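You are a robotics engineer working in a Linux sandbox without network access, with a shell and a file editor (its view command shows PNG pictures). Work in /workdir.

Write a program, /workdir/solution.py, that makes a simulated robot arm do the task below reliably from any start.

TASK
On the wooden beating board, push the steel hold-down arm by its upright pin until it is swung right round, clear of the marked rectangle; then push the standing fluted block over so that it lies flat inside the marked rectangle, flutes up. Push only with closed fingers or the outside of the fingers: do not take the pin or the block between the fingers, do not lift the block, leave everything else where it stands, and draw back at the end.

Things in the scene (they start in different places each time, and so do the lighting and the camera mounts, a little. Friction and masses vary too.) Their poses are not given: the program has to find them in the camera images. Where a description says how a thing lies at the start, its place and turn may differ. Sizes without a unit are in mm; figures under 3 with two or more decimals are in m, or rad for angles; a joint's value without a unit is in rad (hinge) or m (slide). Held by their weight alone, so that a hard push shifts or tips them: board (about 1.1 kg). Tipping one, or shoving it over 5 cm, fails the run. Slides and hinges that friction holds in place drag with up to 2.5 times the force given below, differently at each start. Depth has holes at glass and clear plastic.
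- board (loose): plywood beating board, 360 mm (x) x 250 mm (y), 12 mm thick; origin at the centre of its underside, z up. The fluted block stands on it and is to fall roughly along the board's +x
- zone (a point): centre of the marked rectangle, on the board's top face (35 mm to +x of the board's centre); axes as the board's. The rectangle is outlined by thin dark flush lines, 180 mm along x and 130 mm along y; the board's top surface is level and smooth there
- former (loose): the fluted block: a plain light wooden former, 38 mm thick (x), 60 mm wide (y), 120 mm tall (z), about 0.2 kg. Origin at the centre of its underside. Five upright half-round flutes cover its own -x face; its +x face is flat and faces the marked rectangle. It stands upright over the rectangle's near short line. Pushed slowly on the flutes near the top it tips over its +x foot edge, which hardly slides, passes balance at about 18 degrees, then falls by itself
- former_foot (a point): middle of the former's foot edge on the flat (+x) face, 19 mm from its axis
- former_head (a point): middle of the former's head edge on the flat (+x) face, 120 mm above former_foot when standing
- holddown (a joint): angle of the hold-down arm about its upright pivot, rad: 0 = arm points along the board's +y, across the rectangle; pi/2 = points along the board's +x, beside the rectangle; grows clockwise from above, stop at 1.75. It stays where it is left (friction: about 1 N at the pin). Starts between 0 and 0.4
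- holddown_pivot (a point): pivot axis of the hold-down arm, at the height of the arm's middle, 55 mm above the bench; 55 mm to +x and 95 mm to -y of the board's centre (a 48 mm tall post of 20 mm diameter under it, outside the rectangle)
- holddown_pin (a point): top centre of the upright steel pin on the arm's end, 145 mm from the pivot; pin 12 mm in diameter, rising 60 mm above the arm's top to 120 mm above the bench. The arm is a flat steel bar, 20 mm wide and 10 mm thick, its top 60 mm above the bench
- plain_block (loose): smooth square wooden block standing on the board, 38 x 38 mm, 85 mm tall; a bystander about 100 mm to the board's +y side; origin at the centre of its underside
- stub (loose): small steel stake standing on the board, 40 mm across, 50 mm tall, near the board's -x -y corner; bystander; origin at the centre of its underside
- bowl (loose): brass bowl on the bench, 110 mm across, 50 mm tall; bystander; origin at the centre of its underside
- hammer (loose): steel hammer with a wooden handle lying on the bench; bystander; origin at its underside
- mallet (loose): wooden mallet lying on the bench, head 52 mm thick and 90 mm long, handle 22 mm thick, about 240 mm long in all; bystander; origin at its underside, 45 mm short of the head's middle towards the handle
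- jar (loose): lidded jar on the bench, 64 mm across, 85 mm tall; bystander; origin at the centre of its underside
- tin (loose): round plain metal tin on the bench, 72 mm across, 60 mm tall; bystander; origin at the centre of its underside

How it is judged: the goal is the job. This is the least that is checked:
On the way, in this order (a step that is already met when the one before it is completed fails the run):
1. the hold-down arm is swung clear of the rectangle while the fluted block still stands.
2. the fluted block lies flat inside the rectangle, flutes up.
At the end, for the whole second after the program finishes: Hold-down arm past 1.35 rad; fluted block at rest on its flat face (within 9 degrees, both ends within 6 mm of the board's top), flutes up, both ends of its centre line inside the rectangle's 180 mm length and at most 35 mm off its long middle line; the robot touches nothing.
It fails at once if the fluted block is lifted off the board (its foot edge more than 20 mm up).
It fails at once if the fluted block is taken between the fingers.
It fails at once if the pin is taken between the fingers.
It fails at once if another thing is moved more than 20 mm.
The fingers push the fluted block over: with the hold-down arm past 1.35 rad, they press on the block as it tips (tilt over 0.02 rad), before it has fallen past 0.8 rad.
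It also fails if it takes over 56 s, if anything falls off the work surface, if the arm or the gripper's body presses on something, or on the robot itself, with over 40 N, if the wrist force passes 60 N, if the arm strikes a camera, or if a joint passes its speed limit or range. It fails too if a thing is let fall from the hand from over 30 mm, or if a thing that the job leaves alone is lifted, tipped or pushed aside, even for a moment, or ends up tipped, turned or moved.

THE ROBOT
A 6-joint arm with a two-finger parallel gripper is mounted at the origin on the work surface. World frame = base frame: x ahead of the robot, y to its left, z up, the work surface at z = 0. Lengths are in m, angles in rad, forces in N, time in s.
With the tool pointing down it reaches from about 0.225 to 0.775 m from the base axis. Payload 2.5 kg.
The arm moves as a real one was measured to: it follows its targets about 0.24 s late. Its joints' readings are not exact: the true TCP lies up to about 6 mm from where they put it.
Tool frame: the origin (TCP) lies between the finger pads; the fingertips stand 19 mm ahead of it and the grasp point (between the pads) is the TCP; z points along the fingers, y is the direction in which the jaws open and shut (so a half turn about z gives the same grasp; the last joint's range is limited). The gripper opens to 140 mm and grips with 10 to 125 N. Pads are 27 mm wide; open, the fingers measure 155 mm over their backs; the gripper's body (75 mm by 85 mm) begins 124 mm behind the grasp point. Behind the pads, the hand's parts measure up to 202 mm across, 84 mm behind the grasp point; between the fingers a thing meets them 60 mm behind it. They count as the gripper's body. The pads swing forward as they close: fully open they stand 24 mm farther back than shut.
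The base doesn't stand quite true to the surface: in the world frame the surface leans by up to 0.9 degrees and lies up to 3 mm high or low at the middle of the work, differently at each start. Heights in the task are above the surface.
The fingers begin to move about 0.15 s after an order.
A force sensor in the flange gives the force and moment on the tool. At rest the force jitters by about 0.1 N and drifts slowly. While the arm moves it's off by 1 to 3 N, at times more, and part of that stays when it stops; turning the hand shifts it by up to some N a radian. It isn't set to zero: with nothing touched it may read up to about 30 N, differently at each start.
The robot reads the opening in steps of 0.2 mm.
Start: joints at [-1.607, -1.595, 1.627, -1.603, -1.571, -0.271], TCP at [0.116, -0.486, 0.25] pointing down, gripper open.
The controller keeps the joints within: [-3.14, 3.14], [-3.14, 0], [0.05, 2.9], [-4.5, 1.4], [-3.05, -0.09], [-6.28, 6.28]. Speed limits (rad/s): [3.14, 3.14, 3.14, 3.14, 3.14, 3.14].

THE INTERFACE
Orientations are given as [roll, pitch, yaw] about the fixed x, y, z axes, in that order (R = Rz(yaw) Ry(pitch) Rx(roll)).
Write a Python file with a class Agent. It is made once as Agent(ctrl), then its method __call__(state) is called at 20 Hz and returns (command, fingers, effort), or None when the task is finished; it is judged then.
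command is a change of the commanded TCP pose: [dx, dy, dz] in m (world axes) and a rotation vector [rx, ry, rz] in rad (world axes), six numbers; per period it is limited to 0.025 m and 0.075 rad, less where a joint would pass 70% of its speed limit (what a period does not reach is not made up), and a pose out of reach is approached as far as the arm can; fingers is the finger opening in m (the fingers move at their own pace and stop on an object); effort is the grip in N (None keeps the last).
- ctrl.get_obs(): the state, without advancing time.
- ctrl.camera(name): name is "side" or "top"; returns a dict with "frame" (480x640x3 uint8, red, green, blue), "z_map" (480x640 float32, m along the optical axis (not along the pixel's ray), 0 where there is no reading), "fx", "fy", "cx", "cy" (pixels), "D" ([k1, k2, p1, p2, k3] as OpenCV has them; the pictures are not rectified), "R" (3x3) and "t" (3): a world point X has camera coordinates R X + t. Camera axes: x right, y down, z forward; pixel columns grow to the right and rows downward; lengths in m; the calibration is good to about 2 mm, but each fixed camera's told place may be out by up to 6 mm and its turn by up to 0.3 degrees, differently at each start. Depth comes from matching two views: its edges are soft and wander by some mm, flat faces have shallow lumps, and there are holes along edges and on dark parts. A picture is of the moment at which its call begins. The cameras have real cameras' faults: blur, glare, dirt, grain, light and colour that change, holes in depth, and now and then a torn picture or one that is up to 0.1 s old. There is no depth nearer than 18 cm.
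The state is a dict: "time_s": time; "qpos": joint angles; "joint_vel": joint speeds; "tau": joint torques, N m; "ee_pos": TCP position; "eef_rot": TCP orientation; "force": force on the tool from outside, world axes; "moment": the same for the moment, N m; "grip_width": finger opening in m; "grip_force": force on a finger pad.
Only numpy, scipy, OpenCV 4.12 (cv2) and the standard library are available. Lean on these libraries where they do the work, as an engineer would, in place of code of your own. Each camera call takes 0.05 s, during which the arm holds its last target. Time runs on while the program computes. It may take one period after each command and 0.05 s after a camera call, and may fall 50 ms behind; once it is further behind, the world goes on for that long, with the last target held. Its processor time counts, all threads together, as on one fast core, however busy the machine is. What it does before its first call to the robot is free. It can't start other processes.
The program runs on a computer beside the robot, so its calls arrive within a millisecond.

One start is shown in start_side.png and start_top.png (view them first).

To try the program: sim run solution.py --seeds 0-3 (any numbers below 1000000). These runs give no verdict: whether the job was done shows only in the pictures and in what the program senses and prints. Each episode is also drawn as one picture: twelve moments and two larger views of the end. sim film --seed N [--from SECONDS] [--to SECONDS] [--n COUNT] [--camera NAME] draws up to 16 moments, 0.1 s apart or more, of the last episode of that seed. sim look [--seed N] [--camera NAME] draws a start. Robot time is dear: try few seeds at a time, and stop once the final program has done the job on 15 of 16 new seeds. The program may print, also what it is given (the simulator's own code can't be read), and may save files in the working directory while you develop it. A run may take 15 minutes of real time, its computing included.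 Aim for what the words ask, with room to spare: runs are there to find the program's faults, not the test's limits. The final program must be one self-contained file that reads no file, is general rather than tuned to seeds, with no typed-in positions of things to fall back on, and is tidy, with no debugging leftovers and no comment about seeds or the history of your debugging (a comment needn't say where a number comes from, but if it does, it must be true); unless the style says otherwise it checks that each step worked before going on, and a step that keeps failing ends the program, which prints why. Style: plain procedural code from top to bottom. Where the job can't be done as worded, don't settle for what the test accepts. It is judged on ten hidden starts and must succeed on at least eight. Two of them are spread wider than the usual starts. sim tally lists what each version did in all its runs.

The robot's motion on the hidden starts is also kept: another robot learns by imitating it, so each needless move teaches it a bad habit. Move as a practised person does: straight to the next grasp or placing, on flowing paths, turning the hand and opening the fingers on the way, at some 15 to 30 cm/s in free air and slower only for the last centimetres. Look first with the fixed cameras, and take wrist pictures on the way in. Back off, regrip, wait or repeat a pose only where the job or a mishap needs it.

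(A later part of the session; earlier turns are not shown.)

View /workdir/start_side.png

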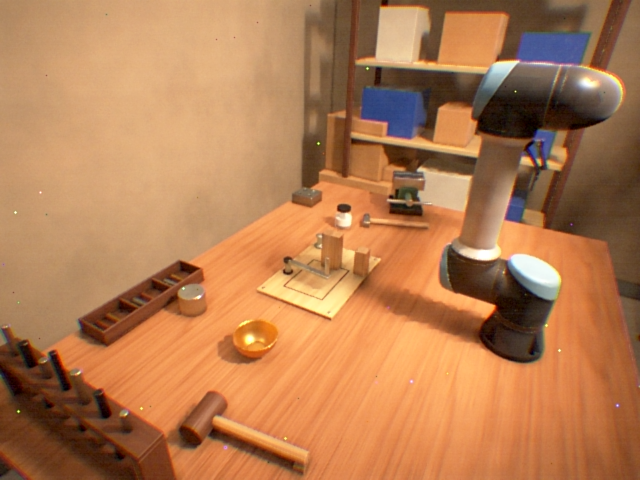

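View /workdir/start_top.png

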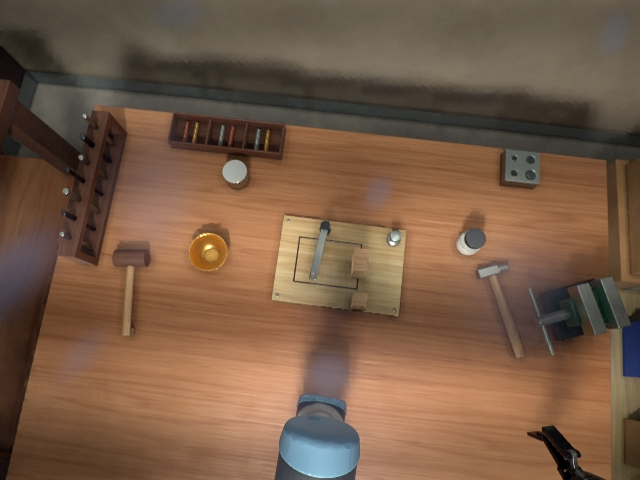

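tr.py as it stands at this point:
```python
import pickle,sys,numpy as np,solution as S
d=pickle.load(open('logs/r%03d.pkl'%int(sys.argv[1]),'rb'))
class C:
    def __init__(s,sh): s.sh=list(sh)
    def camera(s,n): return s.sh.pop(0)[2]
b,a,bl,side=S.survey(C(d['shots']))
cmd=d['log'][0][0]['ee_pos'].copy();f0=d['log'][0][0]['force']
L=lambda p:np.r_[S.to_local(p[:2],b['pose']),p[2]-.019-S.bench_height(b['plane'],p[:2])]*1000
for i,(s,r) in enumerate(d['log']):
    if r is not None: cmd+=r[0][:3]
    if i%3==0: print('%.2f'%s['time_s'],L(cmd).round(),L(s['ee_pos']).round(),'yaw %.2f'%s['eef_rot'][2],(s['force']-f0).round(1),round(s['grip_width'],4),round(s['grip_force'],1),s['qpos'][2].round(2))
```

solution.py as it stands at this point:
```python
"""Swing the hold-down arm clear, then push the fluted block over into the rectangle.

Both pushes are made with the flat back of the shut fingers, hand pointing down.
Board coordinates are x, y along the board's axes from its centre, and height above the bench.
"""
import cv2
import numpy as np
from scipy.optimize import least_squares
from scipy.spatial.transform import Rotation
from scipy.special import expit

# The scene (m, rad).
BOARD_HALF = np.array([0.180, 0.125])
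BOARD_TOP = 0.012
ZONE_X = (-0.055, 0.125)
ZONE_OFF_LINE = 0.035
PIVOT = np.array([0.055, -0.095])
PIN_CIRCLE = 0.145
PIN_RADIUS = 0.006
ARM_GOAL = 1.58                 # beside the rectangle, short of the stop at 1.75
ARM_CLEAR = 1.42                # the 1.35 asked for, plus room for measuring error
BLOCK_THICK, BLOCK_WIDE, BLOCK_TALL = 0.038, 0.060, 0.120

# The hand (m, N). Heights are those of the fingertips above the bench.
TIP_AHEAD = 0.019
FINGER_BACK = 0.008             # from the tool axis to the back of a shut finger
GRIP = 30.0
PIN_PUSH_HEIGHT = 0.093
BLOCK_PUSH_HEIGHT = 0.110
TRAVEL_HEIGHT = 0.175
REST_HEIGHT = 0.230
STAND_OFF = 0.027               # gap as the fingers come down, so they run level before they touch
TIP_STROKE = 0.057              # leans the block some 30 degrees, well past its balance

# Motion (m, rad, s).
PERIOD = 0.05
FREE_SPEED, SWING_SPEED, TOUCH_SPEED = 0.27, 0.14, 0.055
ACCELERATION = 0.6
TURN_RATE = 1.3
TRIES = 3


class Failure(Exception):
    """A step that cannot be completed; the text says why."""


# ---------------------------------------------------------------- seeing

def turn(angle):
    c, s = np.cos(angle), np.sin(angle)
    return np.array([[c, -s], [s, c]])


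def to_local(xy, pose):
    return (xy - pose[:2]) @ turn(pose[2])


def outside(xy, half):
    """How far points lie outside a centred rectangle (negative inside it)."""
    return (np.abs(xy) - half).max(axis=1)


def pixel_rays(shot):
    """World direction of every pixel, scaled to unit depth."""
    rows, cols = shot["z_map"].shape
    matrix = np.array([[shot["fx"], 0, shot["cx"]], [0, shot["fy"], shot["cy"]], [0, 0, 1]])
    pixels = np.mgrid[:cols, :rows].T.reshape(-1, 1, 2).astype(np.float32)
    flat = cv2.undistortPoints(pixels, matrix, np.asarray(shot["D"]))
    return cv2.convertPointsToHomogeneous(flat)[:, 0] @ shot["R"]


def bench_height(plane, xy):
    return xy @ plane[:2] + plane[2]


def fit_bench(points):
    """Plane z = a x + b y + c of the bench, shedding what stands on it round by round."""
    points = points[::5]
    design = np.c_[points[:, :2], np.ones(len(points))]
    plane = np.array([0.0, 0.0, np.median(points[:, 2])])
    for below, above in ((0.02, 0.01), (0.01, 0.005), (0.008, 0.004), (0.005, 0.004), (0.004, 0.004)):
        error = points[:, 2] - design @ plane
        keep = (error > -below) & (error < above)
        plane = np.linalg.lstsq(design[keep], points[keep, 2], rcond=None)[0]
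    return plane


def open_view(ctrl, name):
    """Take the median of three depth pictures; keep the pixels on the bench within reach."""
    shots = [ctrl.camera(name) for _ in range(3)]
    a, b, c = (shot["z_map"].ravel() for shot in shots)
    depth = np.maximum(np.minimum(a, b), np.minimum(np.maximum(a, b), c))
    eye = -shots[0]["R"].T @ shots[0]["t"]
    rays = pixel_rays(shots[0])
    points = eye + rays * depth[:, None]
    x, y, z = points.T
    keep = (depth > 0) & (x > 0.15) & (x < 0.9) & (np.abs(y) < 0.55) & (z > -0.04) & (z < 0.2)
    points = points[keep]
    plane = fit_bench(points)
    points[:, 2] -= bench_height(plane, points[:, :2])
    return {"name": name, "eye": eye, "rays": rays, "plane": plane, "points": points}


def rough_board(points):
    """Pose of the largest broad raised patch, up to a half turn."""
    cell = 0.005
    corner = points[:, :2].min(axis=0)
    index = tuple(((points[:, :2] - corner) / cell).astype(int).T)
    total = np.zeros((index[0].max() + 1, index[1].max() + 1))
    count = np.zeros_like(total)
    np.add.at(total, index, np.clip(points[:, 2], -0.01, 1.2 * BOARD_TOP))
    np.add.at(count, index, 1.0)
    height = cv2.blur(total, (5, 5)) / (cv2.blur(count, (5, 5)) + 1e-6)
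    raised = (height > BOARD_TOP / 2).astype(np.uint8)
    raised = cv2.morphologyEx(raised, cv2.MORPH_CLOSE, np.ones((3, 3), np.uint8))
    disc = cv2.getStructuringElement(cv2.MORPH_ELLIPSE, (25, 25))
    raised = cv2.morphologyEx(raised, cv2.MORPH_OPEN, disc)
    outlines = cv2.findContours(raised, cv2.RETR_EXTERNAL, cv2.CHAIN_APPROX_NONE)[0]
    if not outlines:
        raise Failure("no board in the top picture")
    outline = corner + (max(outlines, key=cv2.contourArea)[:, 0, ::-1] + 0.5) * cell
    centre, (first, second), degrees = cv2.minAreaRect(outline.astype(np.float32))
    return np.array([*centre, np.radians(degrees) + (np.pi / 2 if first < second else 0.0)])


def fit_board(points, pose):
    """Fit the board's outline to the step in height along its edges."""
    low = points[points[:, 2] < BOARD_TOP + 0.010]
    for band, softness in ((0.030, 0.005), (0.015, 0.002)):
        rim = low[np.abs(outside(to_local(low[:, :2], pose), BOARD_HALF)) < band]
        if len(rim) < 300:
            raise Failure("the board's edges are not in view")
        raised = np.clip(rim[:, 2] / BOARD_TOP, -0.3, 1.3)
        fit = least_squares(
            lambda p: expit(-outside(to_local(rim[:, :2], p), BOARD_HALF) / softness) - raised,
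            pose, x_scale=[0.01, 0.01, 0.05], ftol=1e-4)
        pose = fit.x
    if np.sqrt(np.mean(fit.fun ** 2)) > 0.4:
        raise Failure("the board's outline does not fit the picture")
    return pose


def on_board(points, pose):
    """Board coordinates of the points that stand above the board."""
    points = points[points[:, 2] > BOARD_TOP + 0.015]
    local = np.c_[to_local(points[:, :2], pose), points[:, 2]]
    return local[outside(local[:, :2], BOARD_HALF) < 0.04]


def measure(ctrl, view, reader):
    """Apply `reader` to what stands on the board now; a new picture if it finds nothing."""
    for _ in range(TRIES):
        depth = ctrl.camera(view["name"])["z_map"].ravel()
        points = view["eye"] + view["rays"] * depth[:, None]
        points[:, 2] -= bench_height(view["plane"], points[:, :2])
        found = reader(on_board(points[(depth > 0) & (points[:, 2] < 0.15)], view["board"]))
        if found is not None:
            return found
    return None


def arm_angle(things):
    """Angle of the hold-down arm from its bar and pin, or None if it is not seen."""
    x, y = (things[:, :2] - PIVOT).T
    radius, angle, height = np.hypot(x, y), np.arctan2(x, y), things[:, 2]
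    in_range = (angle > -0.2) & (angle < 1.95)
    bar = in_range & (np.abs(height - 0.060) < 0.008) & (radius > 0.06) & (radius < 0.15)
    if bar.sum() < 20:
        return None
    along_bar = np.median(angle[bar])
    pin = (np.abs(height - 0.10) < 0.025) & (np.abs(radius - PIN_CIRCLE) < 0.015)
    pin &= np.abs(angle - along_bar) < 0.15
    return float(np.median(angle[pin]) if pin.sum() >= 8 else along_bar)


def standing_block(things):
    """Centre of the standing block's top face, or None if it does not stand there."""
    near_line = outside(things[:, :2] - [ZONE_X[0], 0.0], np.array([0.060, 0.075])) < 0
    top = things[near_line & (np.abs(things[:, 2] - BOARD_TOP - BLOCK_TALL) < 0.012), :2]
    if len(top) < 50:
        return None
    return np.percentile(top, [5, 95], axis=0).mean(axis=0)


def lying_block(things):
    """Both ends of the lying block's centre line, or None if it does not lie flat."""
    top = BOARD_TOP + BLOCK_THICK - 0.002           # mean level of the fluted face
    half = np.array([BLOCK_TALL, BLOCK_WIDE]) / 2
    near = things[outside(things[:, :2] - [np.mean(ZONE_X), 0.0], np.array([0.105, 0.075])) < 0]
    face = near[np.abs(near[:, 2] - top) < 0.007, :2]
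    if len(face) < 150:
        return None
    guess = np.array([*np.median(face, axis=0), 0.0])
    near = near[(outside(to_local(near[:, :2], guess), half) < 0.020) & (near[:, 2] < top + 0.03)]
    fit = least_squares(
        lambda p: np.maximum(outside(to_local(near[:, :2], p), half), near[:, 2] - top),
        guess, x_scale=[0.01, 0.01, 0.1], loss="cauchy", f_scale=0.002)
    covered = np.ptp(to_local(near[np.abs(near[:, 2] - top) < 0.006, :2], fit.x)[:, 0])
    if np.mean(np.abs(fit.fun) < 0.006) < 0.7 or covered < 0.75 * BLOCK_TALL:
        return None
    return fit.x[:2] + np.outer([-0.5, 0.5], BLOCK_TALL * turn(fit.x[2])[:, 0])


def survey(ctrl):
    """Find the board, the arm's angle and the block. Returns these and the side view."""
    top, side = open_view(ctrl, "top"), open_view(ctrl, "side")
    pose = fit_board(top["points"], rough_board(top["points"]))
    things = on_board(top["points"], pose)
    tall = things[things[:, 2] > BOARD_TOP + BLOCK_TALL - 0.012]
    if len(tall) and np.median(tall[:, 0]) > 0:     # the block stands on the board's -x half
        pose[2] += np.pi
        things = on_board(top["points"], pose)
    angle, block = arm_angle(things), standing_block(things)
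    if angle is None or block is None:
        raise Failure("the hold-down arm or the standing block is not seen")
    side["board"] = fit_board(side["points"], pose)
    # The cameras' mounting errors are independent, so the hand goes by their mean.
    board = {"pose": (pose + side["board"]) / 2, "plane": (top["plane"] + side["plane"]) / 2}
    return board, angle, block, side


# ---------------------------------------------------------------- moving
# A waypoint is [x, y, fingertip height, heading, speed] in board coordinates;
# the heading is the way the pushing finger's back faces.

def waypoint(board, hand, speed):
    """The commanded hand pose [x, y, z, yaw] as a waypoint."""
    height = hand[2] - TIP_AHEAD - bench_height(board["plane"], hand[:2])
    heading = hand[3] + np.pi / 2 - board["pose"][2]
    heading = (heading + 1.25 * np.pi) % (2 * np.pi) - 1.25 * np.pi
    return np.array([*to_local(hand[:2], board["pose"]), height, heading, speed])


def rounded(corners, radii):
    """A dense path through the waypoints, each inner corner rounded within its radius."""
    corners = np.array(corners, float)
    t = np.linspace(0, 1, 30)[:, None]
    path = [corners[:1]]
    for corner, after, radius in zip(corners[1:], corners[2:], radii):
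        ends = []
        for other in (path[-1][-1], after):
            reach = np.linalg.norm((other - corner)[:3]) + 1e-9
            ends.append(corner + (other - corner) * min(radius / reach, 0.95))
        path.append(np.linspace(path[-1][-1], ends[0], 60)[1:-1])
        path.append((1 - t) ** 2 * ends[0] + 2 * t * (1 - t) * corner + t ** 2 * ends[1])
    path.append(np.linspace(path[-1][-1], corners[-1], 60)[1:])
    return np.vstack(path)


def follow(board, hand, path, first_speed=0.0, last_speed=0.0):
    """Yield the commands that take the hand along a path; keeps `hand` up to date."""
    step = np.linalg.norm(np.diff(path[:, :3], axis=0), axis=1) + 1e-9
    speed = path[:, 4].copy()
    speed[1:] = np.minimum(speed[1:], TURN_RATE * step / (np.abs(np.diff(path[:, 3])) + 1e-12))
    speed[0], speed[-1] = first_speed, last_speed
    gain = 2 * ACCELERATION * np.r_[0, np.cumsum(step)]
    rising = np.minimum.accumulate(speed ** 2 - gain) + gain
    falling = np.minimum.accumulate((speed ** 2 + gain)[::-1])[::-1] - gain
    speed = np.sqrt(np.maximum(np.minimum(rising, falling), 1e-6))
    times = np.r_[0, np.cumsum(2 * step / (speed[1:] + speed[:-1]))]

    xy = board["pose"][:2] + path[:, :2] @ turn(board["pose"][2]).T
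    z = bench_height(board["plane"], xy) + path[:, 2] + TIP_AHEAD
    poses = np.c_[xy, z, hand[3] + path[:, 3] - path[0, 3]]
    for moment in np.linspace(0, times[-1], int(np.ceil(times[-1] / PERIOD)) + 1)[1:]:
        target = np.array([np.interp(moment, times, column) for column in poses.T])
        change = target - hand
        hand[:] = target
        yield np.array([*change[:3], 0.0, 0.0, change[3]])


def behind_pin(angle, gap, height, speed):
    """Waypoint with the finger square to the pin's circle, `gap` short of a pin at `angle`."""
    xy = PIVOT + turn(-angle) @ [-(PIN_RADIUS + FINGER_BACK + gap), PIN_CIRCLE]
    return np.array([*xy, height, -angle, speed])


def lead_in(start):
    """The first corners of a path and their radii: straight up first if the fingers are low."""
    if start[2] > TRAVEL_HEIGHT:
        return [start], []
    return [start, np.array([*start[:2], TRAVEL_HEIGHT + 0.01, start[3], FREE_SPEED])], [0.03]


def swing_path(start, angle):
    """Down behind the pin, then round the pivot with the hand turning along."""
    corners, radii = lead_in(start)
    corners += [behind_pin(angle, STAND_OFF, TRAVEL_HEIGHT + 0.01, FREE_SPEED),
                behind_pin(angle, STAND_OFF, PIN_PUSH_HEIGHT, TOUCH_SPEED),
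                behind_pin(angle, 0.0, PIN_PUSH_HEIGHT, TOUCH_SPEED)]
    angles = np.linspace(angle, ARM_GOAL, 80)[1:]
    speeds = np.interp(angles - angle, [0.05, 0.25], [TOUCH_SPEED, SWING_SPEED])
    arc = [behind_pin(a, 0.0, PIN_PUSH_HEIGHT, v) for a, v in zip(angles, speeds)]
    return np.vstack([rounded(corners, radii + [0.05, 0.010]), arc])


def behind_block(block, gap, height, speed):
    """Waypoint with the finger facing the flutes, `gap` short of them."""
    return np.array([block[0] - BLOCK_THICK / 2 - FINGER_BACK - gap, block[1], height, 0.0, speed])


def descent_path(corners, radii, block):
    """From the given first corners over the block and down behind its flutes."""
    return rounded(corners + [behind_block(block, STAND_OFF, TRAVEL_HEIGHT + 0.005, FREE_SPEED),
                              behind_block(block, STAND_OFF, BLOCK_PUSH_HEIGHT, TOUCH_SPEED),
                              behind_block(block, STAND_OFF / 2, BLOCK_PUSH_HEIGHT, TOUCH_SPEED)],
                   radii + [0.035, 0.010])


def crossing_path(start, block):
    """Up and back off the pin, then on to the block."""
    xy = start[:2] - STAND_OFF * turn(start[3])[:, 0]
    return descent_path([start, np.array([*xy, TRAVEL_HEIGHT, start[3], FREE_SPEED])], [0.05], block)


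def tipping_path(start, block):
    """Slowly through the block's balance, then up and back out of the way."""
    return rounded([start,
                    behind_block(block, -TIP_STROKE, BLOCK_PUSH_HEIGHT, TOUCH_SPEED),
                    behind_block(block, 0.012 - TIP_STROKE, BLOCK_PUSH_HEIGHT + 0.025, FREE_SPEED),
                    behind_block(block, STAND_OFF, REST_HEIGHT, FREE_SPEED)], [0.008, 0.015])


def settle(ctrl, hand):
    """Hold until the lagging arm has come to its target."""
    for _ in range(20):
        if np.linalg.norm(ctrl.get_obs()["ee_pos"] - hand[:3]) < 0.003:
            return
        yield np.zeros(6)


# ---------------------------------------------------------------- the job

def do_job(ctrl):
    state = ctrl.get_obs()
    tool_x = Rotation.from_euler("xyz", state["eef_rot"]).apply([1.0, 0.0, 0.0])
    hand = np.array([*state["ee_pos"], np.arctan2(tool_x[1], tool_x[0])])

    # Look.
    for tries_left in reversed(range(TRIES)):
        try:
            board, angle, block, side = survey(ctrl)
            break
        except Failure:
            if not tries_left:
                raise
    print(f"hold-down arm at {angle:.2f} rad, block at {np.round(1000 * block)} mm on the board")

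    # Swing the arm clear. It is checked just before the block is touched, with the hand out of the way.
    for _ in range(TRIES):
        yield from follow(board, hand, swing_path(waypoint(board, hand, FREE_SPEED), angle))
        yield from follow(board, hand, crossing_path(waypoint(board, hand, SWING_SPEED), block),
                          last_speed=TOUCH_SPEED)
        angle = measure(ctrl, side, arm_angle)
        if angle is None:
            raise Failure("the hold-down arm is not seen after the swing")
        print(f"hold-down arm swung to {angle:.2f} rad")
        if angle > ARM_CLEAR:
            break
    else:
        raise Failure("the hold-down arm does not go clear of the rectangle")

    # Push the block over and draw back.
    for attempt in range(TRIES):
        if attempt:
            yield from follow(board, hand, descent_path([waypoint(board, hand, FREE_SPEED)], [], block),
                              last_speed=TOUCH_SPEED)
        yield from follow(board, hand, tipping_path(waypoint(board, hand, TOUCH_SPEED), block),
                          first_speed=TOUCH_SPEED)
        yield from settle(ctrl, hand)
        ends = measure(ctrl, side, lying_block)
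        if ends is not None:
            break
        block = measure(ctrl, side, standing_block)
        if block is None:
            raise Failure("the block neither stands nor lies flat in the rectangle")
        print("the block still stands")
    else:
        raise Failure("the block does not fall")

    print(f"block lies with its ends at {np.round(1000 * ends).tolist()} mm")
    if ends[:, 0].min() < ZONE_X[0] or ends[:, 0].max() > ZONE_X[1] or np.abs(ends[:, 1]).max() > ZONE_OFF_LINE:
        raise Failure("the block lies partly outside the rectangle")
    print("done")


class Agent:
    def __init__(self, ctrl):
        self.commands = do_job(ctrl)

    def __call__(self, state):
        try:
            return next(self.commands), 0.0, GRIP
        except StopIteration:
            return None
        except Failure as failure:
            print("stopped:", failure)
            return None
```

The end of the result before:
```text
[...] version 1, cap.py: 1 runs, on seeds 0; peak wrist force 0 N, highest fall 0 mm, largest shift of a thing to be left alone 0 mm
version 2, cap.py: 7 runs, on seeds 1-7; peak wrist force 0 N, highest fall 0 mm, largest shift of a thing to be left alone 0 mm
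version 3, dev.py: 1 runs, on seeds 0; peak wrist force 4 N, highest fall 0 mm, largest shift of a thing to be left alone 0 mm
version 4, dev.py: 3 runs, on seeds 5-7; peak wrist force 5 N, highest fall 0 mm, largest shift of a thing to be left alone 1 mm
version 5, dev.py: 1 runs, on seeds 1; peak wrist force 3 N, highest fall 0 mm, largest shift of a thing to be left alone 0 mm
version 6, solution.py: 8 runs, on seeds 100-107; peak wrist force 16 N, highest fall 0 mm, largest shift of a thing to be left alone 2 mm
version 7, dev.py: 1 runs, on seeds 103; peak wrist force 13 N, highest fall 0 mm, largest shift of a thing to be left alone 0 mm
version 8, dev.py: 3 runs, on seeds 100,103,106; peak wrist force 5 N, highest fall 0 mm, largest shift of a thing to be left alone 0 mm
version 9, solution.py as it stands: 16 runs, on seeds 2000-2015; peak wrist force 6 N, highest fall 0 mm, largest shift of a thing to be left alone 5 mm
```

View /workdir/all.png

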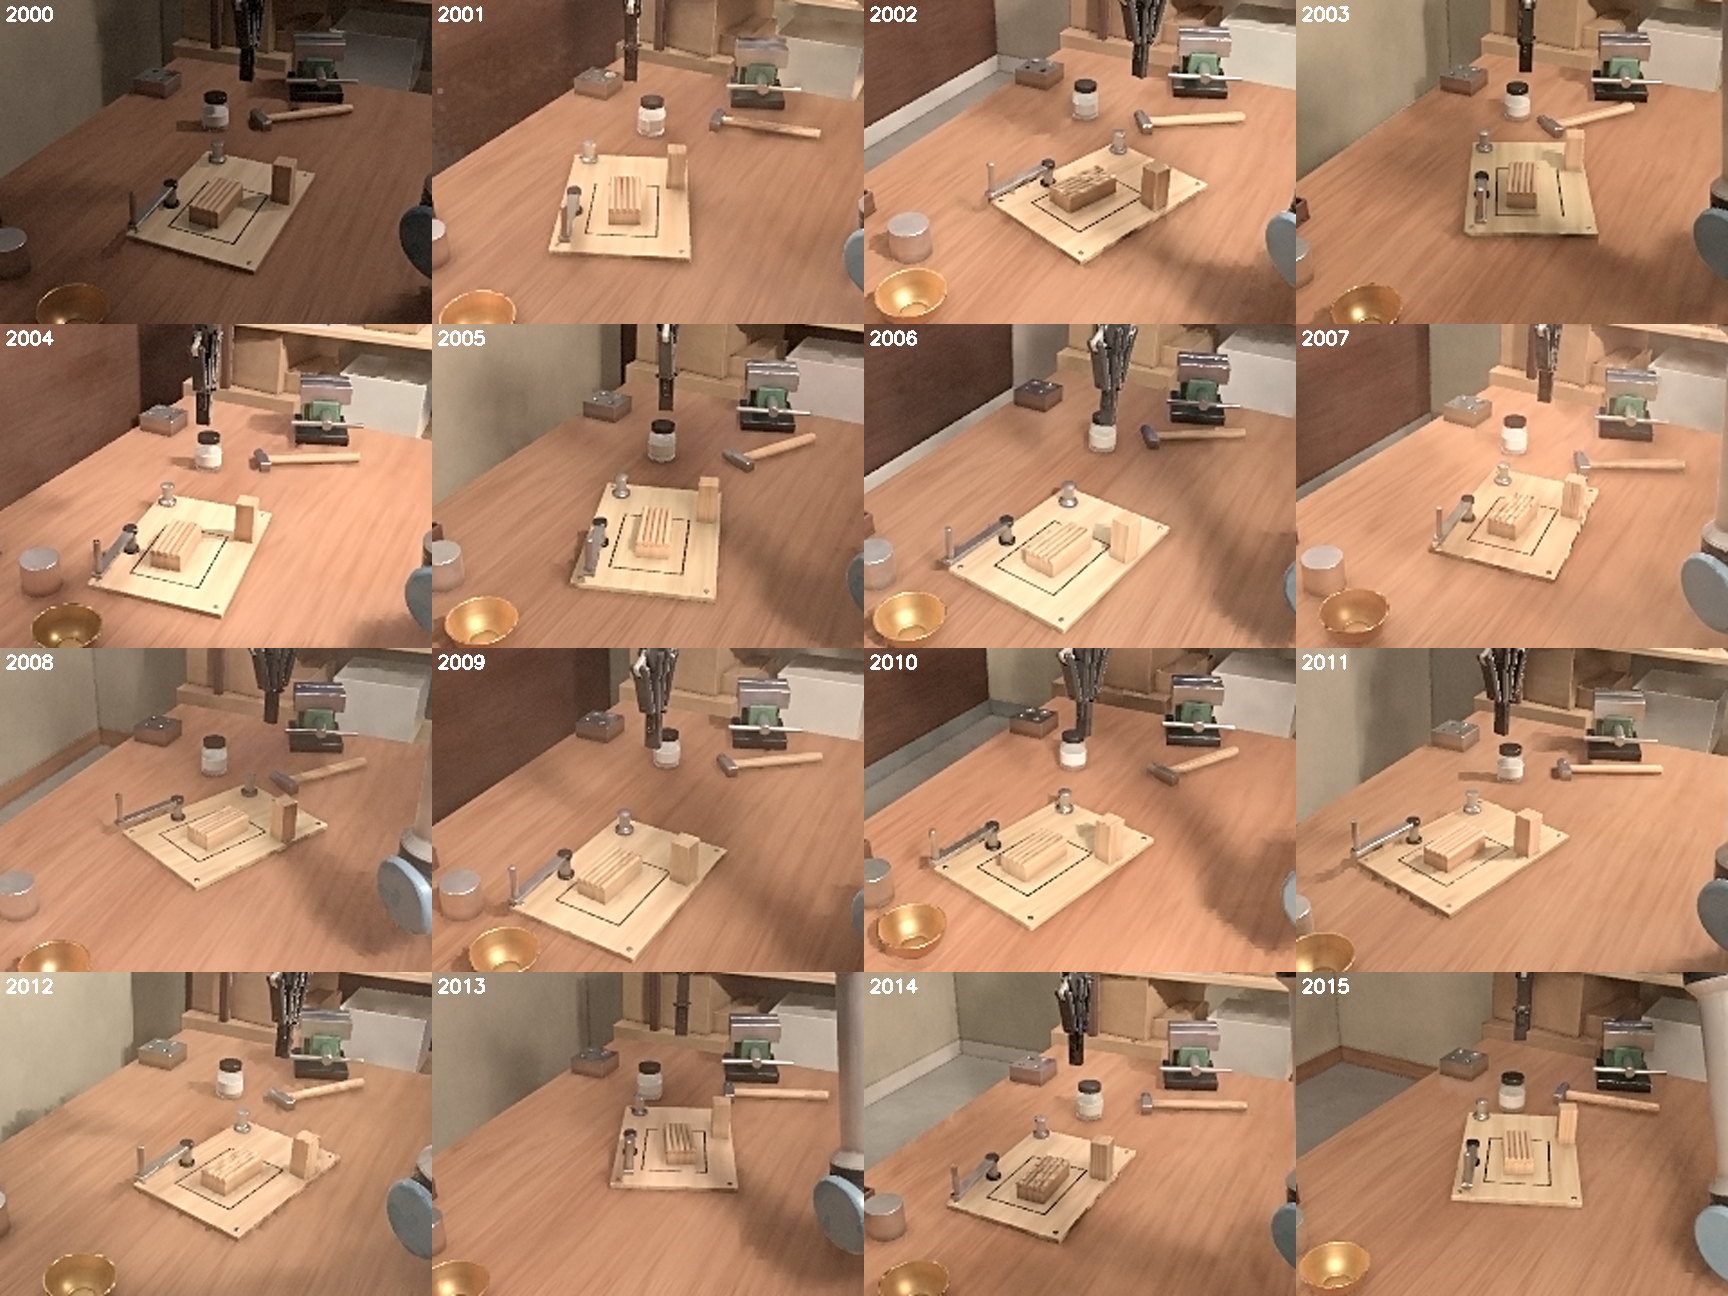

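```bash
cd /workdir; cat solution.py wrap.py > dev.py; sim run dev.py --seeds 2014-2014 | head -2; sim tally | tail -1; sim run dev.py --seeds 2008-2008 | head -2; python3 ev.py 9 10; sim tally | tail -1; python3 tr.py 9 | sed -n 20,50p
```

```text
seed 2014: ran (13.85 s, 0.05 s of it while the program computed)
  peaks (forces smoothed over 0.04 s; joint_speed as a share of its limit): {'wrist_N': 6.36, 'joint_speed': 0.54}
version 10, dev.py: 1 runs, on seeds 2014; peak wrist force 6 N, highest fall 0 mm, largest shift of a thing to be left alone 5 mm
seed 2008: ran (13.45 s)
  peaks (forces smoothed over 0.04 s; joint_speed as a share of its limit): {'wrist_N': 5.1, 'joint_speed': 0.56}
9 board [599. -46.  91.] cams [ 3. -0.] moved [ 3.8 -1.4 -2.1] arm 0.17>1.46 block [-44.  15.] 2 > 1 deg [-20.  17. 100.  19.] plain [1. 0.] stub [-1.  1.] touch 9 2 F 2.7 gaps 0 reach 0.692 q3 1.30
10 board [ 525. -143.   65.] cams [-9. -1.] moved [ 0.2  0.6 -0.3] arm 0.15>1.57 block [-49.   7.] 5 > 5 deg [-29.  11.  91.  21.] plain [-0.  0.] stub [ 0. -1.] touch 11 5 F 2.3 gaps 0 reach 0.680 q3 1.35
version 10, dev.py: 2 runs, on seeds 2008,2014; peak wrist force 6 N, highest fall 0 mm, largest shift of a thing to be left alone 5 mm
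3.20 [ 39.  55. 122.] [ 25.  66. 166.] yaw -0.18 [ 0.9 -2.9  1.8] 0.0 0.0 1.7
3.35 [ 39.  55. 107.] [ 35.  58. 143.] yaw -0.16 [ 2.1 -1.2  1.4] 0.0 0.0 1.73
3.50 [41. 55. 96.] [ 38.  56. 123.] yaw -0.16 [-0.5 -3.4  0.3] 0.0 0.0 1.76
3.65 [49. 53. 93.] [ 39.  55. 108.] yaw -0.15 [ 0.9 -2.9  0.6] 0.0 0.0 1.78
3.80 [57. 52. 93.] [43. 54. 98.] yaw -0.15 [-0.2 -2.5  0.5] 0.0 0.0 1.8
3.95 [65. 50. 93.] [50. 53. 95.] yaw -0.15 [ 0.6 -2.4  0.1] 0.0 0.0 1.8
4.10 [73. 50. 93.] [58. 52. 94.] yaw -0.15 [-0.8 -2.2  0.6] 0.0 0.0 1.8
4.25 [83. 48. 93.] [66. 50. 93.] yaw -0.17 [ 1.2 -1.9  1.5] 0.0 0.0 1.8
4.40 [99. 44. 93.] [74. 49. 93.] yaw -0.22 [-1.2 -3.8  0.2] -0.0 0.9 1.79
4.55 [118.  36.  93.] [86. 47. 93.] yaw -0.30 [-3.6 -4.2  1.9] -0.0 1.3 1.78
4.70 [136.  26.  93.] [102.  42.  93.] yaw -0.41 [-3.7 -3.   3.3] -0.0 1.5 1.77
4.85 [153.  13.  93.] [119.  34.  93.] yaw -0.54 [-4.1 -2.   3.5] -0.0 1.6 1.74
5.00 [167.  -2.  93.] [137.  24.  93.] yaw -0.68 [-4.2 -1.7  2.6] -0.0 1.7 1.7
5.15 [179. -19.  93.] [153.  11.  93.] yaw -0.82 [-4.3 -0.4  3.7] -0.0 1.8 1.66
5.30 [189. -37.  93.] [167.  -4.  93.] yaw -0.97 [-4.1  2.3  3.5] -0.0 1.9 1.61
5.45 [196. -57.  93.] [179. -21.  93.] yaw -1.11 [-3.8  1.6  3.8] -0.0 2.0 1.55
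5.60 [199. -75.  93.] [188. -40.  94.] yaw -1.25 [-3.1  2.   2.6] -0.0 2.1 1.48
5.75 [200. -82.  93.] [195. -59.  94.] yaw -1.39 [-1.4  3.4  4.7] -0.0 2.3 1.41
5.90 [200. -80. 100.] [199. -73.  94.] yaw -1.49 [-1.5  3.9  6.1] -0.0 2.7 1.36
6.05 [200. -74. 119.] [200. -78.  95.] yaw -1.54 [-0.3  1.3 -0.7] -0.0 0.6 1.34
6.20 [198. -64. 147.] [200. -77. 105.] yaw -1.55 [ 2.4  1.6 -0.3] -0.0 0.0 1.33
6.35 [175. -51. 172.] [199. -71. 125.] yaw -1.55 [ 1.   1.8 -0.5] -0.0 0.0 1.31
6.50 [138. -41. 176.] [190. -62. 150.] yaw -1.50 [1.7 3.5 0.5] -0.0 0.0 1.3
6.65 [101. -32. 177.] [165. -51. 167.] yaw -1.38 [-0.1  2.2  1.4] -0.0 0.0 1.32
6.80 [ 65. -23. 177.] [133. -41. 174.] yaw -1.20 [-1.6  1.9  1.3] -0.0 0.0 1.36
6.95 [ 28. -15. 178.] [ 97. -32. 176.] yaw -1.02 [-0.2  1.   1.2] -0.0 0.0 1.39
7.10 [ -9.  -6. 179.] [ 61. -24. 177.] yaw -0.82 [-0.1 -0.9 -0.1] -0.0 0.0 1.42
7.25 [-46.   3. 179.] [ 24. -15. 178.] yaw -0.63 [ 1.3 -1.   0.1] -0.0 0.0 1.44
7.40 [-82.  11. 176.] [-13.  -6. 179.] yaw -0.44 [ 0.3 -1.2 -0.2] -0.0 0.0 1.46
7.55 [-98.  15. 149.] [-49.   2. 178.] yaw -0.24 [-0.8 -2.1  1.4] -0.0 0.0 1.47
7.70 [-98.  15. 128.] [-79.   9. 167.] yaw -0.09 [-0.9 -2.7  1.2] 0.0 0.0 1.5
```

```bash
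cd /workdir; cat > zz.py <<'E'
import pickle,glob,numpy as np,solution as S
class C:
    def __init__(s,sh): s.sh=list(sh)
    def camera(s,n): return s.sh.pop(0)
for f in sorted(glob.glob('logs/*')):
    d=pickle.load(open(f,'rb'));sh=[x[2] for x in d['shots']]
    b,a,bl,side=S.survey(C(sh));top=2*b['plane']-side['plane'];m=np.array([.5,0])
    L=[s for s,r in d['log']];g=np.array([s['grip_force'] for s in L]);on=np.flatnonzero(g>.5);on=on[on<on[0]+45]
    fz=np.array([s['force'][2] for s in L]);z=np.mean([L[i]['ee_pos'][2]-.019-S.bench_height(b['plane'],L[i]['ee_pos'][:2]) for i in on])
    print(f,'bench top/side/mean %.1f %.1f %.1f'%tuple(1e3*S.bench_height(p,m) for p in(top,side['plane'],b['plane'])),'tip %.0f'%(z*1e3),'dFz %.1f'%(fz[on].mean()-fz[on[0]-8:on[0]-1].mean()),'grip',g[on[2::5]].round(1))
E
python3 zz.py
```

```text
logs/r000.pkl bench top/side/mean 5.6 -5.0 0.3 tip 86 dFz 1.3 grip [0.9 1.  1.  1.  1.  1.  0.9 0.8]
logs/r001.pkl bench top/side/mean -8.1 -1.3 -4.7 tip 86 dFz 0.6 grip [0.6 0.7 0.7 0.7 0.7 0.6 0.5]
logs/r002.pkl bench top/side/mean 2.9 -0.7 1.1 tip 86 dFz 1.7 grip [1.2 1.2 1.2 1.2 1.2 1.3 1.3]
logs/r003.pkl bench top/side/mean 2.1 6.4 4.2 tip 86 dFz 1.7 grip [1.6 1.6 1.2 1.2 1.2 1.4]
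logs/r004.pkl bench top/side/mean -0.2 -3.5 -1.9 tip 86 dFz 1.7 grip [1.  1.1 0.6 0.7 0.6]
logs/r005.pkl bench top/side/mean -6.2 -3.2 -4.7 tip 87 dFz 1.6 grip [1.3 1.5 1.5 1.1 0.9 0.9 1.  1.  0.6]
logs/r006.pkl bench top/side/mean -6.2 -3.2 -4.7 tip 93 dFz 0.6 grip [1.1 1.  0.9 0.9 0.9 1.1 1.1 1.3 0.7]
logs/r007.pkl bench top/side/mean 1.1 3.4 2.3 tip 93 dFz 0.9 grip [1.1 1.1 1.1 1.1 1.1 1.  0.8]
logs/r008.pkl bench top/side/mean 1.8 -4.2 -1.2 tip 93 dFz 2.3 grip [0.7 1.2 1.3 1.4 1.5 1.7 2.1]
logs/r009.pkl bench top/side/mean -4.8 0.7 -2.1 tip 93 dFz 2.3 grip [1.  1.5 1.7 1.8 2.  2.2 2.3]
logs/r010.pkl bench top/side/mean -5.3 -2.2 -3.7 tip 93 dFz 2.7 grip [0.9 1.1 1.4 1.4 1.6 1.8 2.3]
```

```bash
cd /workdir; python3 - <<'E'
s=open('solution.py').read()
s=s.replace("""PIN_PUSH_HEIGHT = 0.093
BLOCK_PUSH_HEIGHT = 0.110
""","""PIN_PUSH_HEIGHT = 0.102         # both 18 mm below the thing's top, so that only the flat
BLOCK_PUSH_HEIGHT = 0.114       # end of the finger touches and not the thicker part above it
""")
s=s.replace("""BOARD_HALF = np""","""MID_REACH = np.array([0.5, 0.0])
BOARD_HALF = np""",1)
s=s.replace("""    board = {"pose": (pose + side["board"]) / 2, "plane": (top["plane"] + side["plane"]) / 2}
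    return board, angle, block, side
""","""    # They give the bench's lean; its level, within 3 mm of zero, is known better than they can tell.
    plane = (top["plane"] + side["plane"]) / 2
    plane[2] -= bench_height(plane, MID_REACH)
    return {"pose": (pose + side["board"]) / 2, "plane": plane}, angle, block, side
""")
open('solution.py','w').write(s)
E
cat solution.py wrap.py > dev.py; for s in 2014 2008 100 103; do sim run dev.py --seeds $s-$s | head -6; done; python3 ev.py 11 14; python3 zz.py | tail -4; sim tally | tail -1
```

```text
seed 2014: ran (13.7 s)
  peaks (forces smoothed over 0.04 s; joint_speed as a share of its limit): {'wrist_N': 3.36, 'joint_speed': 0.54}
  printed:
    hold-down arm at 0.17 rad, block at [-44.  15.] mm on the board
    hold-down arm swung to 1.52 rad
    block lies with its ends at [[-22.0, 15.0], [98.0, 13.0]] mm
seed 2008: ran (13.35 s)
  peaks (forces smoothed over 0.04 s; joint_speed as a share of its limit): {'wrist_N': 2.7, 'joint_speed': 0.56}
  printed:
    hold-down arm at 0.15 rad, block at [-48.   8.] mm on the board
    hold-down arm swung to 1.58 rad
    block lies with its ends at [[-27.0, 8.0], [92.0, 17.0]] mm
seed 100: ran (14.1 s, 0.05 s of it while the program computed)
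  peaks (forces smoothed over 0.04 s; joint_speed as a share of its limit): {'wrist_N': 2.48, 'joint_speed': 0.54}
  printed:
    hold-down arm at 0.01 rad, block at [-40.   4.] mm on the board
    hold-down arm swung to 1.58 rad
    block lies with its ends at [[-18.0, 0.0], [102.0, 15.0]] mm
seed 103: ran (13.6 s, 0.05 s of it while the program computed)
  peaks (forces smoothed over 0.04 s; joint_speed as a share of its limit): {'wrist_N': 2.5, 'joint_speed': 0.53}
  printed:
    hold-down arm at 0.08 rad, block at [-40.  -7.] mm on the board
    hold-down arm swung to 1.55 rad
    block lies with its ends at [[-18.0, -14.0], [102.0, -5.0]] mm
11 board [599. -46.  91.] cams [ 3. -0.] moved [ 3.3  0.  -1.6] arm 0.17>1.46 block [-44.  15.] 2 > 4 deg [-21.  15.  99.  23.] plain [0. 0.] stub [-1.  3.] touch 8 2 F 1.2 gaps 0 reach 0.691 q3 1.29
12 board [ 525. -143.   65.] cams [-9. -1.] moved [0.1 0.2 0. ] arm 0.15>1.58 block [-49.   7.] 5 > 4 deg [-30.  12.  90.  20.] plain [0. 1.] stub [ 2. -1.] touch 7 5 F 0.9 gaps 0 reach 0.680 q3 1.34
13 board [568.  47.  66.] cams [-3. -9.] moved [0.6 0.3 0.1] arm 0.01>1.55 block [-40.   4.] 0 > 6 deg [-19.   6. 100.  17.] plain [-2.  1.] stub [-1.  1.] touch 1 2 F 0.8 gaps 0 reach 0.747 q3 1.08
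14 board [568. -58. 109.] cams [5. 5.] moved [ 0.3  0.4 -0.1] arm 0.08>1.53 block [-39.  -6.] -5 > 1 deg [-18.  -4. 102.  -3.] plain [-0.  1.] stub [1. 1.] touch 23 15 F 0.9 gaps 0 reach 0.621 q3 1.30
logs/r011.pkl bench top/side/mean -0.7 0.7 0.0 tip 102 dFz 0.5 grip [1.1 1.2 1.2 1.2 1.2 1.2 1. ]
logs/r012.pkl bench top/side/mean 2.2 -2.2 0.0 tip 102 dFz 0.6 grip [0.9 0.9 0.9 0.9 0.9 0.8 0.7]
logs/r013.pkl bench top/side/mean 4.2 -4.2 0.0 tip 102 dFz 0.3 grip [0.8 0.8 0.8 0.8 0.8 0.8 0.7]
logs/r014.pkl bench top/side/mean 3.2 -3.2 0.0 tip 102 dFz -0.3 grip [0.8 0.8 0.8 0.9 0.8 0.8 0.8 0.8 0.6]
The program as it stands hasn't run.
```

```bash
cd /workdir; python3 - <<'E'
s=open('solution.py').read()
s=s.replace("ARM_GOAL = 1.58 ","ARM_GOAL = 1.60 ")
s=s.replace('''    xy = PIVOT + turn(-angle) @ [-(PIN_RADIUS + FINGER_BACK + gap), PIN_CIRCLE]
''','''    # Late in the swing the finger drifts outwards: dragging the pin inwards would twist the loose board.
    radius = PIN_CIRCLE + np.interp(angle, [0.7, ARM_GOAL], [-DRIFT, DRIFT])
    xy = PIVOT + turn(-angle) @ [-(PIN_RADIUS + FINGER_BACK + gap), radius]
''')
s=s.replace("TIP_STROKE = 0.057 ","DRIFT = 0.0045                  # of the finger's 27 mm wide back across the pin, to either side\nTIP_STROKE = 0.057 ")
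open('solution.py','w').write(s)
E
cat solution.py wrap.py > dev.py; for s in 2014 6; do sim run dev.py --seeds $s-$s | head -6; done; python3 ev.py 15 16; python3 zz.py | tail -2; sim tally | tail -3
```

```text
seed 2014: ran (13.75 s, 0.05 s of it while the program computed)
  peaks (forces smoothed over 0.04 s; joint_speed as a share of its limit): {'wrist_N': 3.38, 'joint_speed': 0.54}
  printed:
    hold-down arm at 0.17 rad, block at [-44.  15.] mm on the board
    hold-down arm swung to 1.55 rad
    block lies with its ends at [[-23.0, 16.0], [97.0, 19.0]] mm
seed 6: ran (13.0 s)
  peaks (forces smoothed over 0.04 s; joint_speed as a share of its limit): {'wrist_N': 3.18, 'joint_speed': 0.54}
  printed:
    hold-down arm at 0.42 rad, block at [-37.   5.] mm on the board
    hold-down arm swung to 1.54 rad
    block lies with its ends at [[-24.0, 4.0], [96.0, -5.0]] mm
15 board [599. -46.  91.] cams [ 3. -0.] moved [ 0.5  0.1 -0. ] arm 0.17>1.54 block [-44.  15.] 2 > 3 deg [-22.  16.  98.  21.] plain [ 0. -0.] stub [-1.  2.] touch 8 2 F 1.2 gaps 0 reach 0.695 q3 1.28
16 board [ 528. -191.   84.] cams [-1. -9.] moved [ 0.6  1.1 -0. ] arm 0.42>1.53 block [-35.   6.] 0 > -2 deg [-20.   4. 100.   0.] plain [-2.  1.] stub [-0.  1.] touch 14 10 F 1.1 gaps 0 reach 0.630 q3 1.41
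logs/r015.pkl bench top/side/mean -0.7 0.7 0.0 tip 102 dFz 0.2 grip [1.2 1.2 1.2 1.1 1.  1.  0.9]
logs/r016.pkl bench top/side/mean -6.4 6.4 0.0 tip 102 dFz -0.1 grip [1.  1.1 1.  0.9 0.9 0.9 0.7]
version 11, dev.py: 4 runs, on seeds 100,103,2008,2014; peak wrist force 3 N, highest fall 0 mm, largest shift of a thing to be left alone 4 mm
version 12, dev.py: 2 runs, on seeds 6,2014; peak wrist force 3 N, highest fall 0 mm, largest shift of a thing to be left alone 0 mm
The program as it stands hasn't run.
```

```bash
cd /workdir; for r in 3000-3007 3008-3015; do sim run solution.py --seeds $r | grep -v -e printed -e drawn; done; python3 - <<'E'
import cv2,glob,numpy as np
T=[]
for s in range(3000,3016):
    im=cv2.imread(glob.glob('pics/film_*_%d.png'%s)[0]);c=im[675+130:675+310,600+200:600+440]
    c=cv2.resize(c,None,fx=1.8,fy=1.8,interpolation=cv2.INTER_CUBIC);cv2.putText(c,str(s),(5,20),0,.6,(255,255,255),2);T.append(c)
cv2.imwrite('all.png',np.vstack([np.hstack(T[i:i+4]) for i in range(0,16,4)]))
E
sim tally | tail -2; sed -n 1,48p solution.py
```

View /workdir/all.png

```text
seed 3000: ran (11.7 s, 0.05 s of it while the program computed)
  peaks (forces smoothed over 0.04 s; joint_speed as a share of its limit): {'wrist_N': 3.23, 'joint_speed': 0.55}
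    hold-down arm at 0.06 rad, block at [-48.  -3.] mm on the board
    hold-down arm swung to 1.62 rad
    block lies with its ends at [[-28.0, -8.0], [91.0, 4.0]] mm
    done
seed 3001: ran (11.5 s, 0.05 s of it while the program computed)
  peaks (forces smoothed over 0.04 s; joint_speed as a share of its limit): {'wrist_N': 3.33, 'joint_speed': 0.54}
    hold-down arm at 0.36 rad, block at [-52.   5.] mm on the board
    hold-down arm swung to 1.55 rad
    block lies with its ends at [[-37.0, 2.0], [83.0, 1.0]] mm
    done
seed 3002: ran (11.55 s, 0.05 s of it while the program computed)
  peaks (forces smoothed over 0.04 s; joint_speed as a share of its limit): {'wrist_N': 3.2, 'joint_speed': 0.55}
    hold-down arm at 0.30 rad, block at [-51.  11.] mm on the board
    hold-down arm swung to 1.55 rad
    block lies with its ends at [[-32.0, 15.0], [88.0, 13.0]] mm
    done
seed 3003: ran (11.9 s, 0.05 s of it while the program computed)
  peaks (forces smoothed over 0.04 s; joint_speed as a share of its limit): {'wrist_N': 2.93, 'joint_speed': 0.57}
    hold-down arm at 0.26 rad, block at [-49.   7.] mm on the board
    hold-down arm swung to 1.57 rad
    block lies with its ends at [[-32.0, 0.0], [88.0, 9.0]] mm
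    done
seed 3004: ran (11.95 s)
  peaks (forces smoothed over 0.04 s; joint_speed as a share of its limit): {'wrist_N': 2.69, 'joint_speed': 0.54}
    hold-down arm at 0.36 rad, block at [-48.  -3.] mm on the board
    hold-down arm swung to 1.59 rad
    block lies with its ends at [[-27.0, -10.0], [93.0, -16.0]] mm
    done
seed 3005: ran (11.6 s, 0.05 s of it while the program computed)
  peaks (forces smoothed over 0.04 s; joint_speed as a share of its limit): {'wrist_N': 2.71, 'joint_speed': 0.54}
    hold-down arm at 0.26 rad, block at [-41.   8.] mm on the board
    hold-down arm swung to 1.58 rad
    block lies with its ends at [[-21.0, 7.0], [99.0, 6.0]] mm
    done
seed 3006: ran (12.05 s)
  peaks (forces smoothed over 0.04 s; joint_speed as a share of its limit): {'wrist_N': 3.55, 'joint_speed': 0.55}
    hold-down arm at 0.07 rad, block at [-54.  -1.] mm on the board
    hold-down arm swung to 1.56 rad
    block lies with its ends at [[-30.0, 3.0], [90.0, 7.0]] mm
    done
seed 3007: ran (11.75 s, 0.05 s of it while the program computed)
  peaks (forces smoothed over 0.04 s; joint_speed as a share of its limit): {'wrist_N': 2.19, 'joint_speed': 0.55}
    hold-down arm at 0.18 rad, block at [-44.   7.] mm on the board
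    hold-down arm swung to 1.56 rad
    block lies with its ends at [[-31.0, 2.0], [88.0, -4.0]] mm
    done
8 run
seed 3008: ran (11.8 s)
  peaks (forces smoothed over 0.04 s; joint_speed as a share of its limit): {'wrist_N': 2.51, 'joint_speed': 0.54}
    hold-down arm at 0.10 rad, block at [-50.  10.] mm on the board
    hold-down arm swung to 1.56 rad
    block lies with its ends at [[-32.0, 7.0], [88.0, 6.0]] mm
    done
seed 3009: ran (12.0 s)
  peaks (forces smoothed over 0.04 s; joint_speed as a share of its limit): {'wrist_N': 2.89, 'joint_speed': 0.54}
    hold-down arm at 0.11 rad, block at [-50.  11.] mm on the board
    hold-down arm swung to 1.58 rad
    block lies with its ends at [[-26.0, 7.0], [94.0, 10.0]] mm
    done
seed 3010: ran (11.45 s)
  peaks (forces smoothed over 0.04 s; joint_speed as a share of its limit): {'wrist_N': 2.6, 'joint_speed': 0.56}
    hold-down arm at 0.38 rad, block at [-44.  -3.] mm on the board
    hold-down arm swung to 1.57 rad
    block lies with its ends at [[-29.0, -2.0], [91.0, 4.0]] mm
    done
seed 3011: ran (11.55 s, 0.05 s of it while the program computed)
  peaks (forces smoothed over 0.04 s; joint_speed as a share of its limit): {'wrist_N': 1.69, 'joint_speed': 0.53}
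    hold-down arm at 0.31 rad, block at [-45.  -8.] mm on the board
    hold-down arm swung to 1.56 rad
    block lies with its ends at [[-26.0, -11.0], [93.0, 2.0]] mm
    done
seed 3012: ran (11.65 s, 0.05 s of it while the program computed)
  peaks (forces smoothed over 0.04 s; joint_speed as a share of its limit): {'wrist_N': 3.54, 'joint_speed': 0.54}
    hold-down arm at 0.26 rad, block at [-39.   6.] mm on the board
    hold-down arm swung to 1.57 rad
    block lies with its ends at [[-22.0, 2.0], [97.0, -5.0]] mm
    done
seed 3013: ran (12.0 s, 0.05 s of it while the program computed)
  peaks (forces smoothed over 0.04 s; joint_speed as a share of its limit): {'wrist_N': 3.19, 'joint_speed': 0.55}
    hold-down arm at 0.20 rad, block at [-45.  -6.] mm on the board
    hold-down arm swung to 1.59 rad
    block lies with its ends at [[-23.0, -5.0], [96.0, -15.0]] mm
    done
seed 3014: ran (11.75 s, 0.05 s of it while the program computed)
  peaks (forces smoothed over 0.04 s; joint_speed as a share of its limit): {'wrist_N': 2.87, 'joint_speed': 0.52}
    hold-down arm at 0.07 rad, block at [-47.   9.] mm on the board
    hold-down arm swung to 1.54 rad
    block lies with its ends at [[-29.0, 8.0], [90.0, 23.0]] mm
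    done
seed 3015: ran (11.45 s, 0.05 s of it while the program computed)
  peaks (forces smoothed over 0.04 s; joint_speed as a share of its limit): {'wrist_N': 2.49, 'joint_speed': 0.55}
    hold-down arm at 0.16 rad, block at [-44.   9.] mm on the board
    hold-down arm swung to 1.58 rad
    block lies with its ends at [[-26.0, 9.0], [94.0, 9.0]] mm
    done
8 run
version 12, dev.py: 2 runs, on seeds 6,2014; peak wrist force 3 N, highest fall 0 mm, largest shift of a thing to be left alone 0 mm
version 13, solution.py as it stands: 16 runs, on seeds 3000-3015; peak wrist force 4 N, highest fall 0 mm, largest shift of a thing to be left alone 1 mm
"""Swing the hold-down arm clear, then push the fluted block over into the rectangle.

Both pushes are made with the flat back of the shut fingers, hand pointing down.
Board coordinates are x, y along the board's axes from its centre, and height above the bench.
"""
import cv2
import numpy as np
from scipy.optimize import least_squares
from scipy.spatial.transform import Rotation
from scipy.special import expit

# The scene (m, rad).
MID_REACH = np.array([0.5, 0.0])
BOARD_HALF = np.array([0.180, 0.125])
BOARD_TOP = 0.012
ZONE_X = (-0.055, 0.125)
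ZONE_OFF_LINE = 0.035
PIVOT = np.array([0.055, -0.095])
PIN_CIRCLE = 0.145
PIN_RADIUS = 0.006
ARM_GOAL = 1.60                 # beside the rectangle, short of the stop at 1.75
ARM_CLEAR = 1.42                # the 1.35 asked for, plus room for measuring error
BLOCK_THICK, BLOCK_WIDE, BLOCK_TALL = 0.038, 0.060, 0.120

# The hand (m, N). Heights are those of the fingertips above the bench.
TIP_AHEAD = 0.019
FINGER_BACK = 0.008             # from the tool axis to the back of a shut finger
GRIP = 30.0
PIN_PUSH_HEIGHT = 0.102         # both 18 mm below the thing's top, so that only the flat
BLOCK_PUSH_HEIGHT = 0.114       # end of the finger touches and not the thicker part above it
TRAVEL_HEIGHT = 0.175
REST_HEIGHT = 0.230
STAND_OFF = 0.027               # gap as the fingers come down, so they run level before they touch
DRIFT = 0.0045                  # of the finger's 27 mm wide back across the pin, to either side
TIP_STROKE = 0.057              # leans the block some 30 degrees, well past its balance

# Motion (m, rad, s).
PERIOD = 0.05
FREE_SPEED, SWING_SPEED, TOUCH_SPEED = 0.27, 0.14, 0.055
ACCELERATION = 0.6
TURN_RATE = 1.3
TRIES = 3


class Failure(Exception):
    """A step that cannot be completed; the text says why."""
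```

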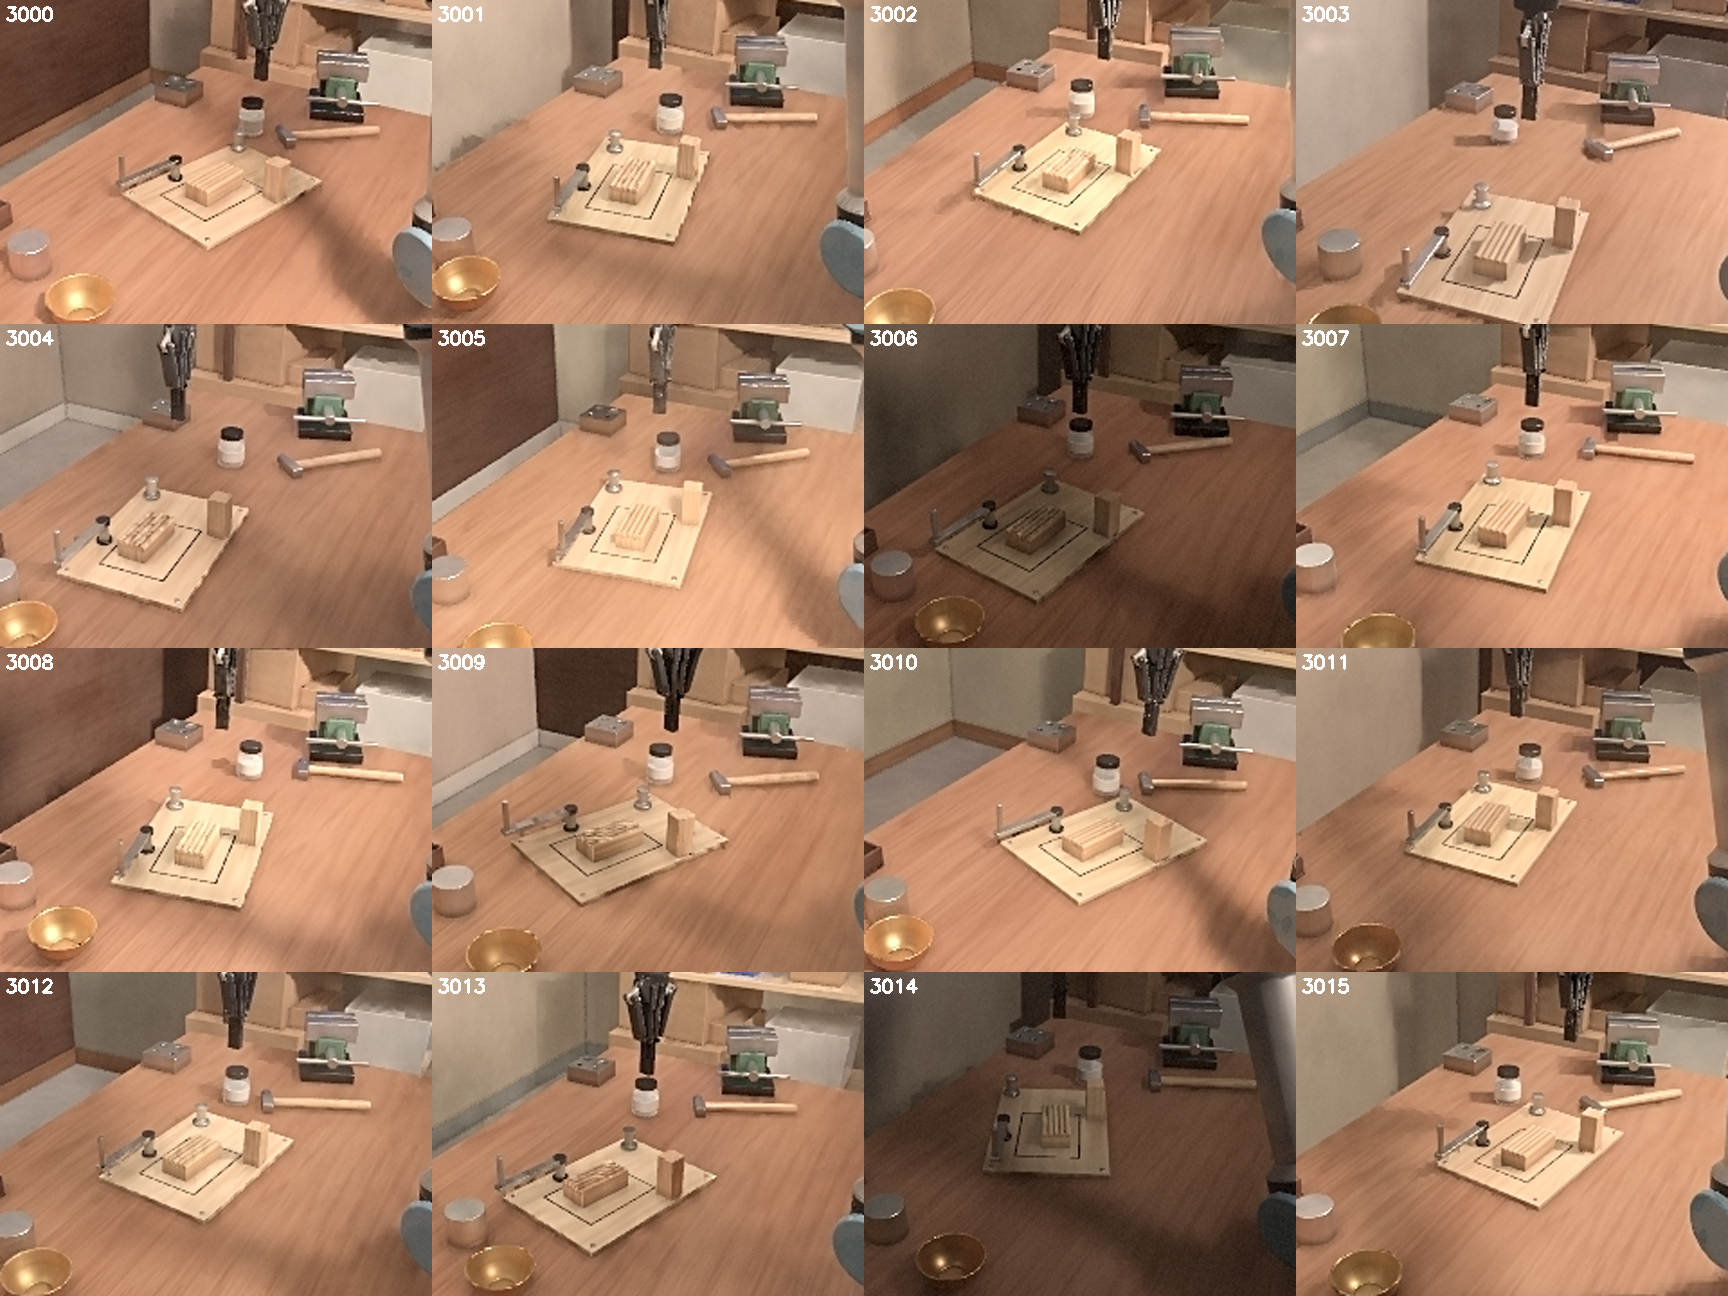

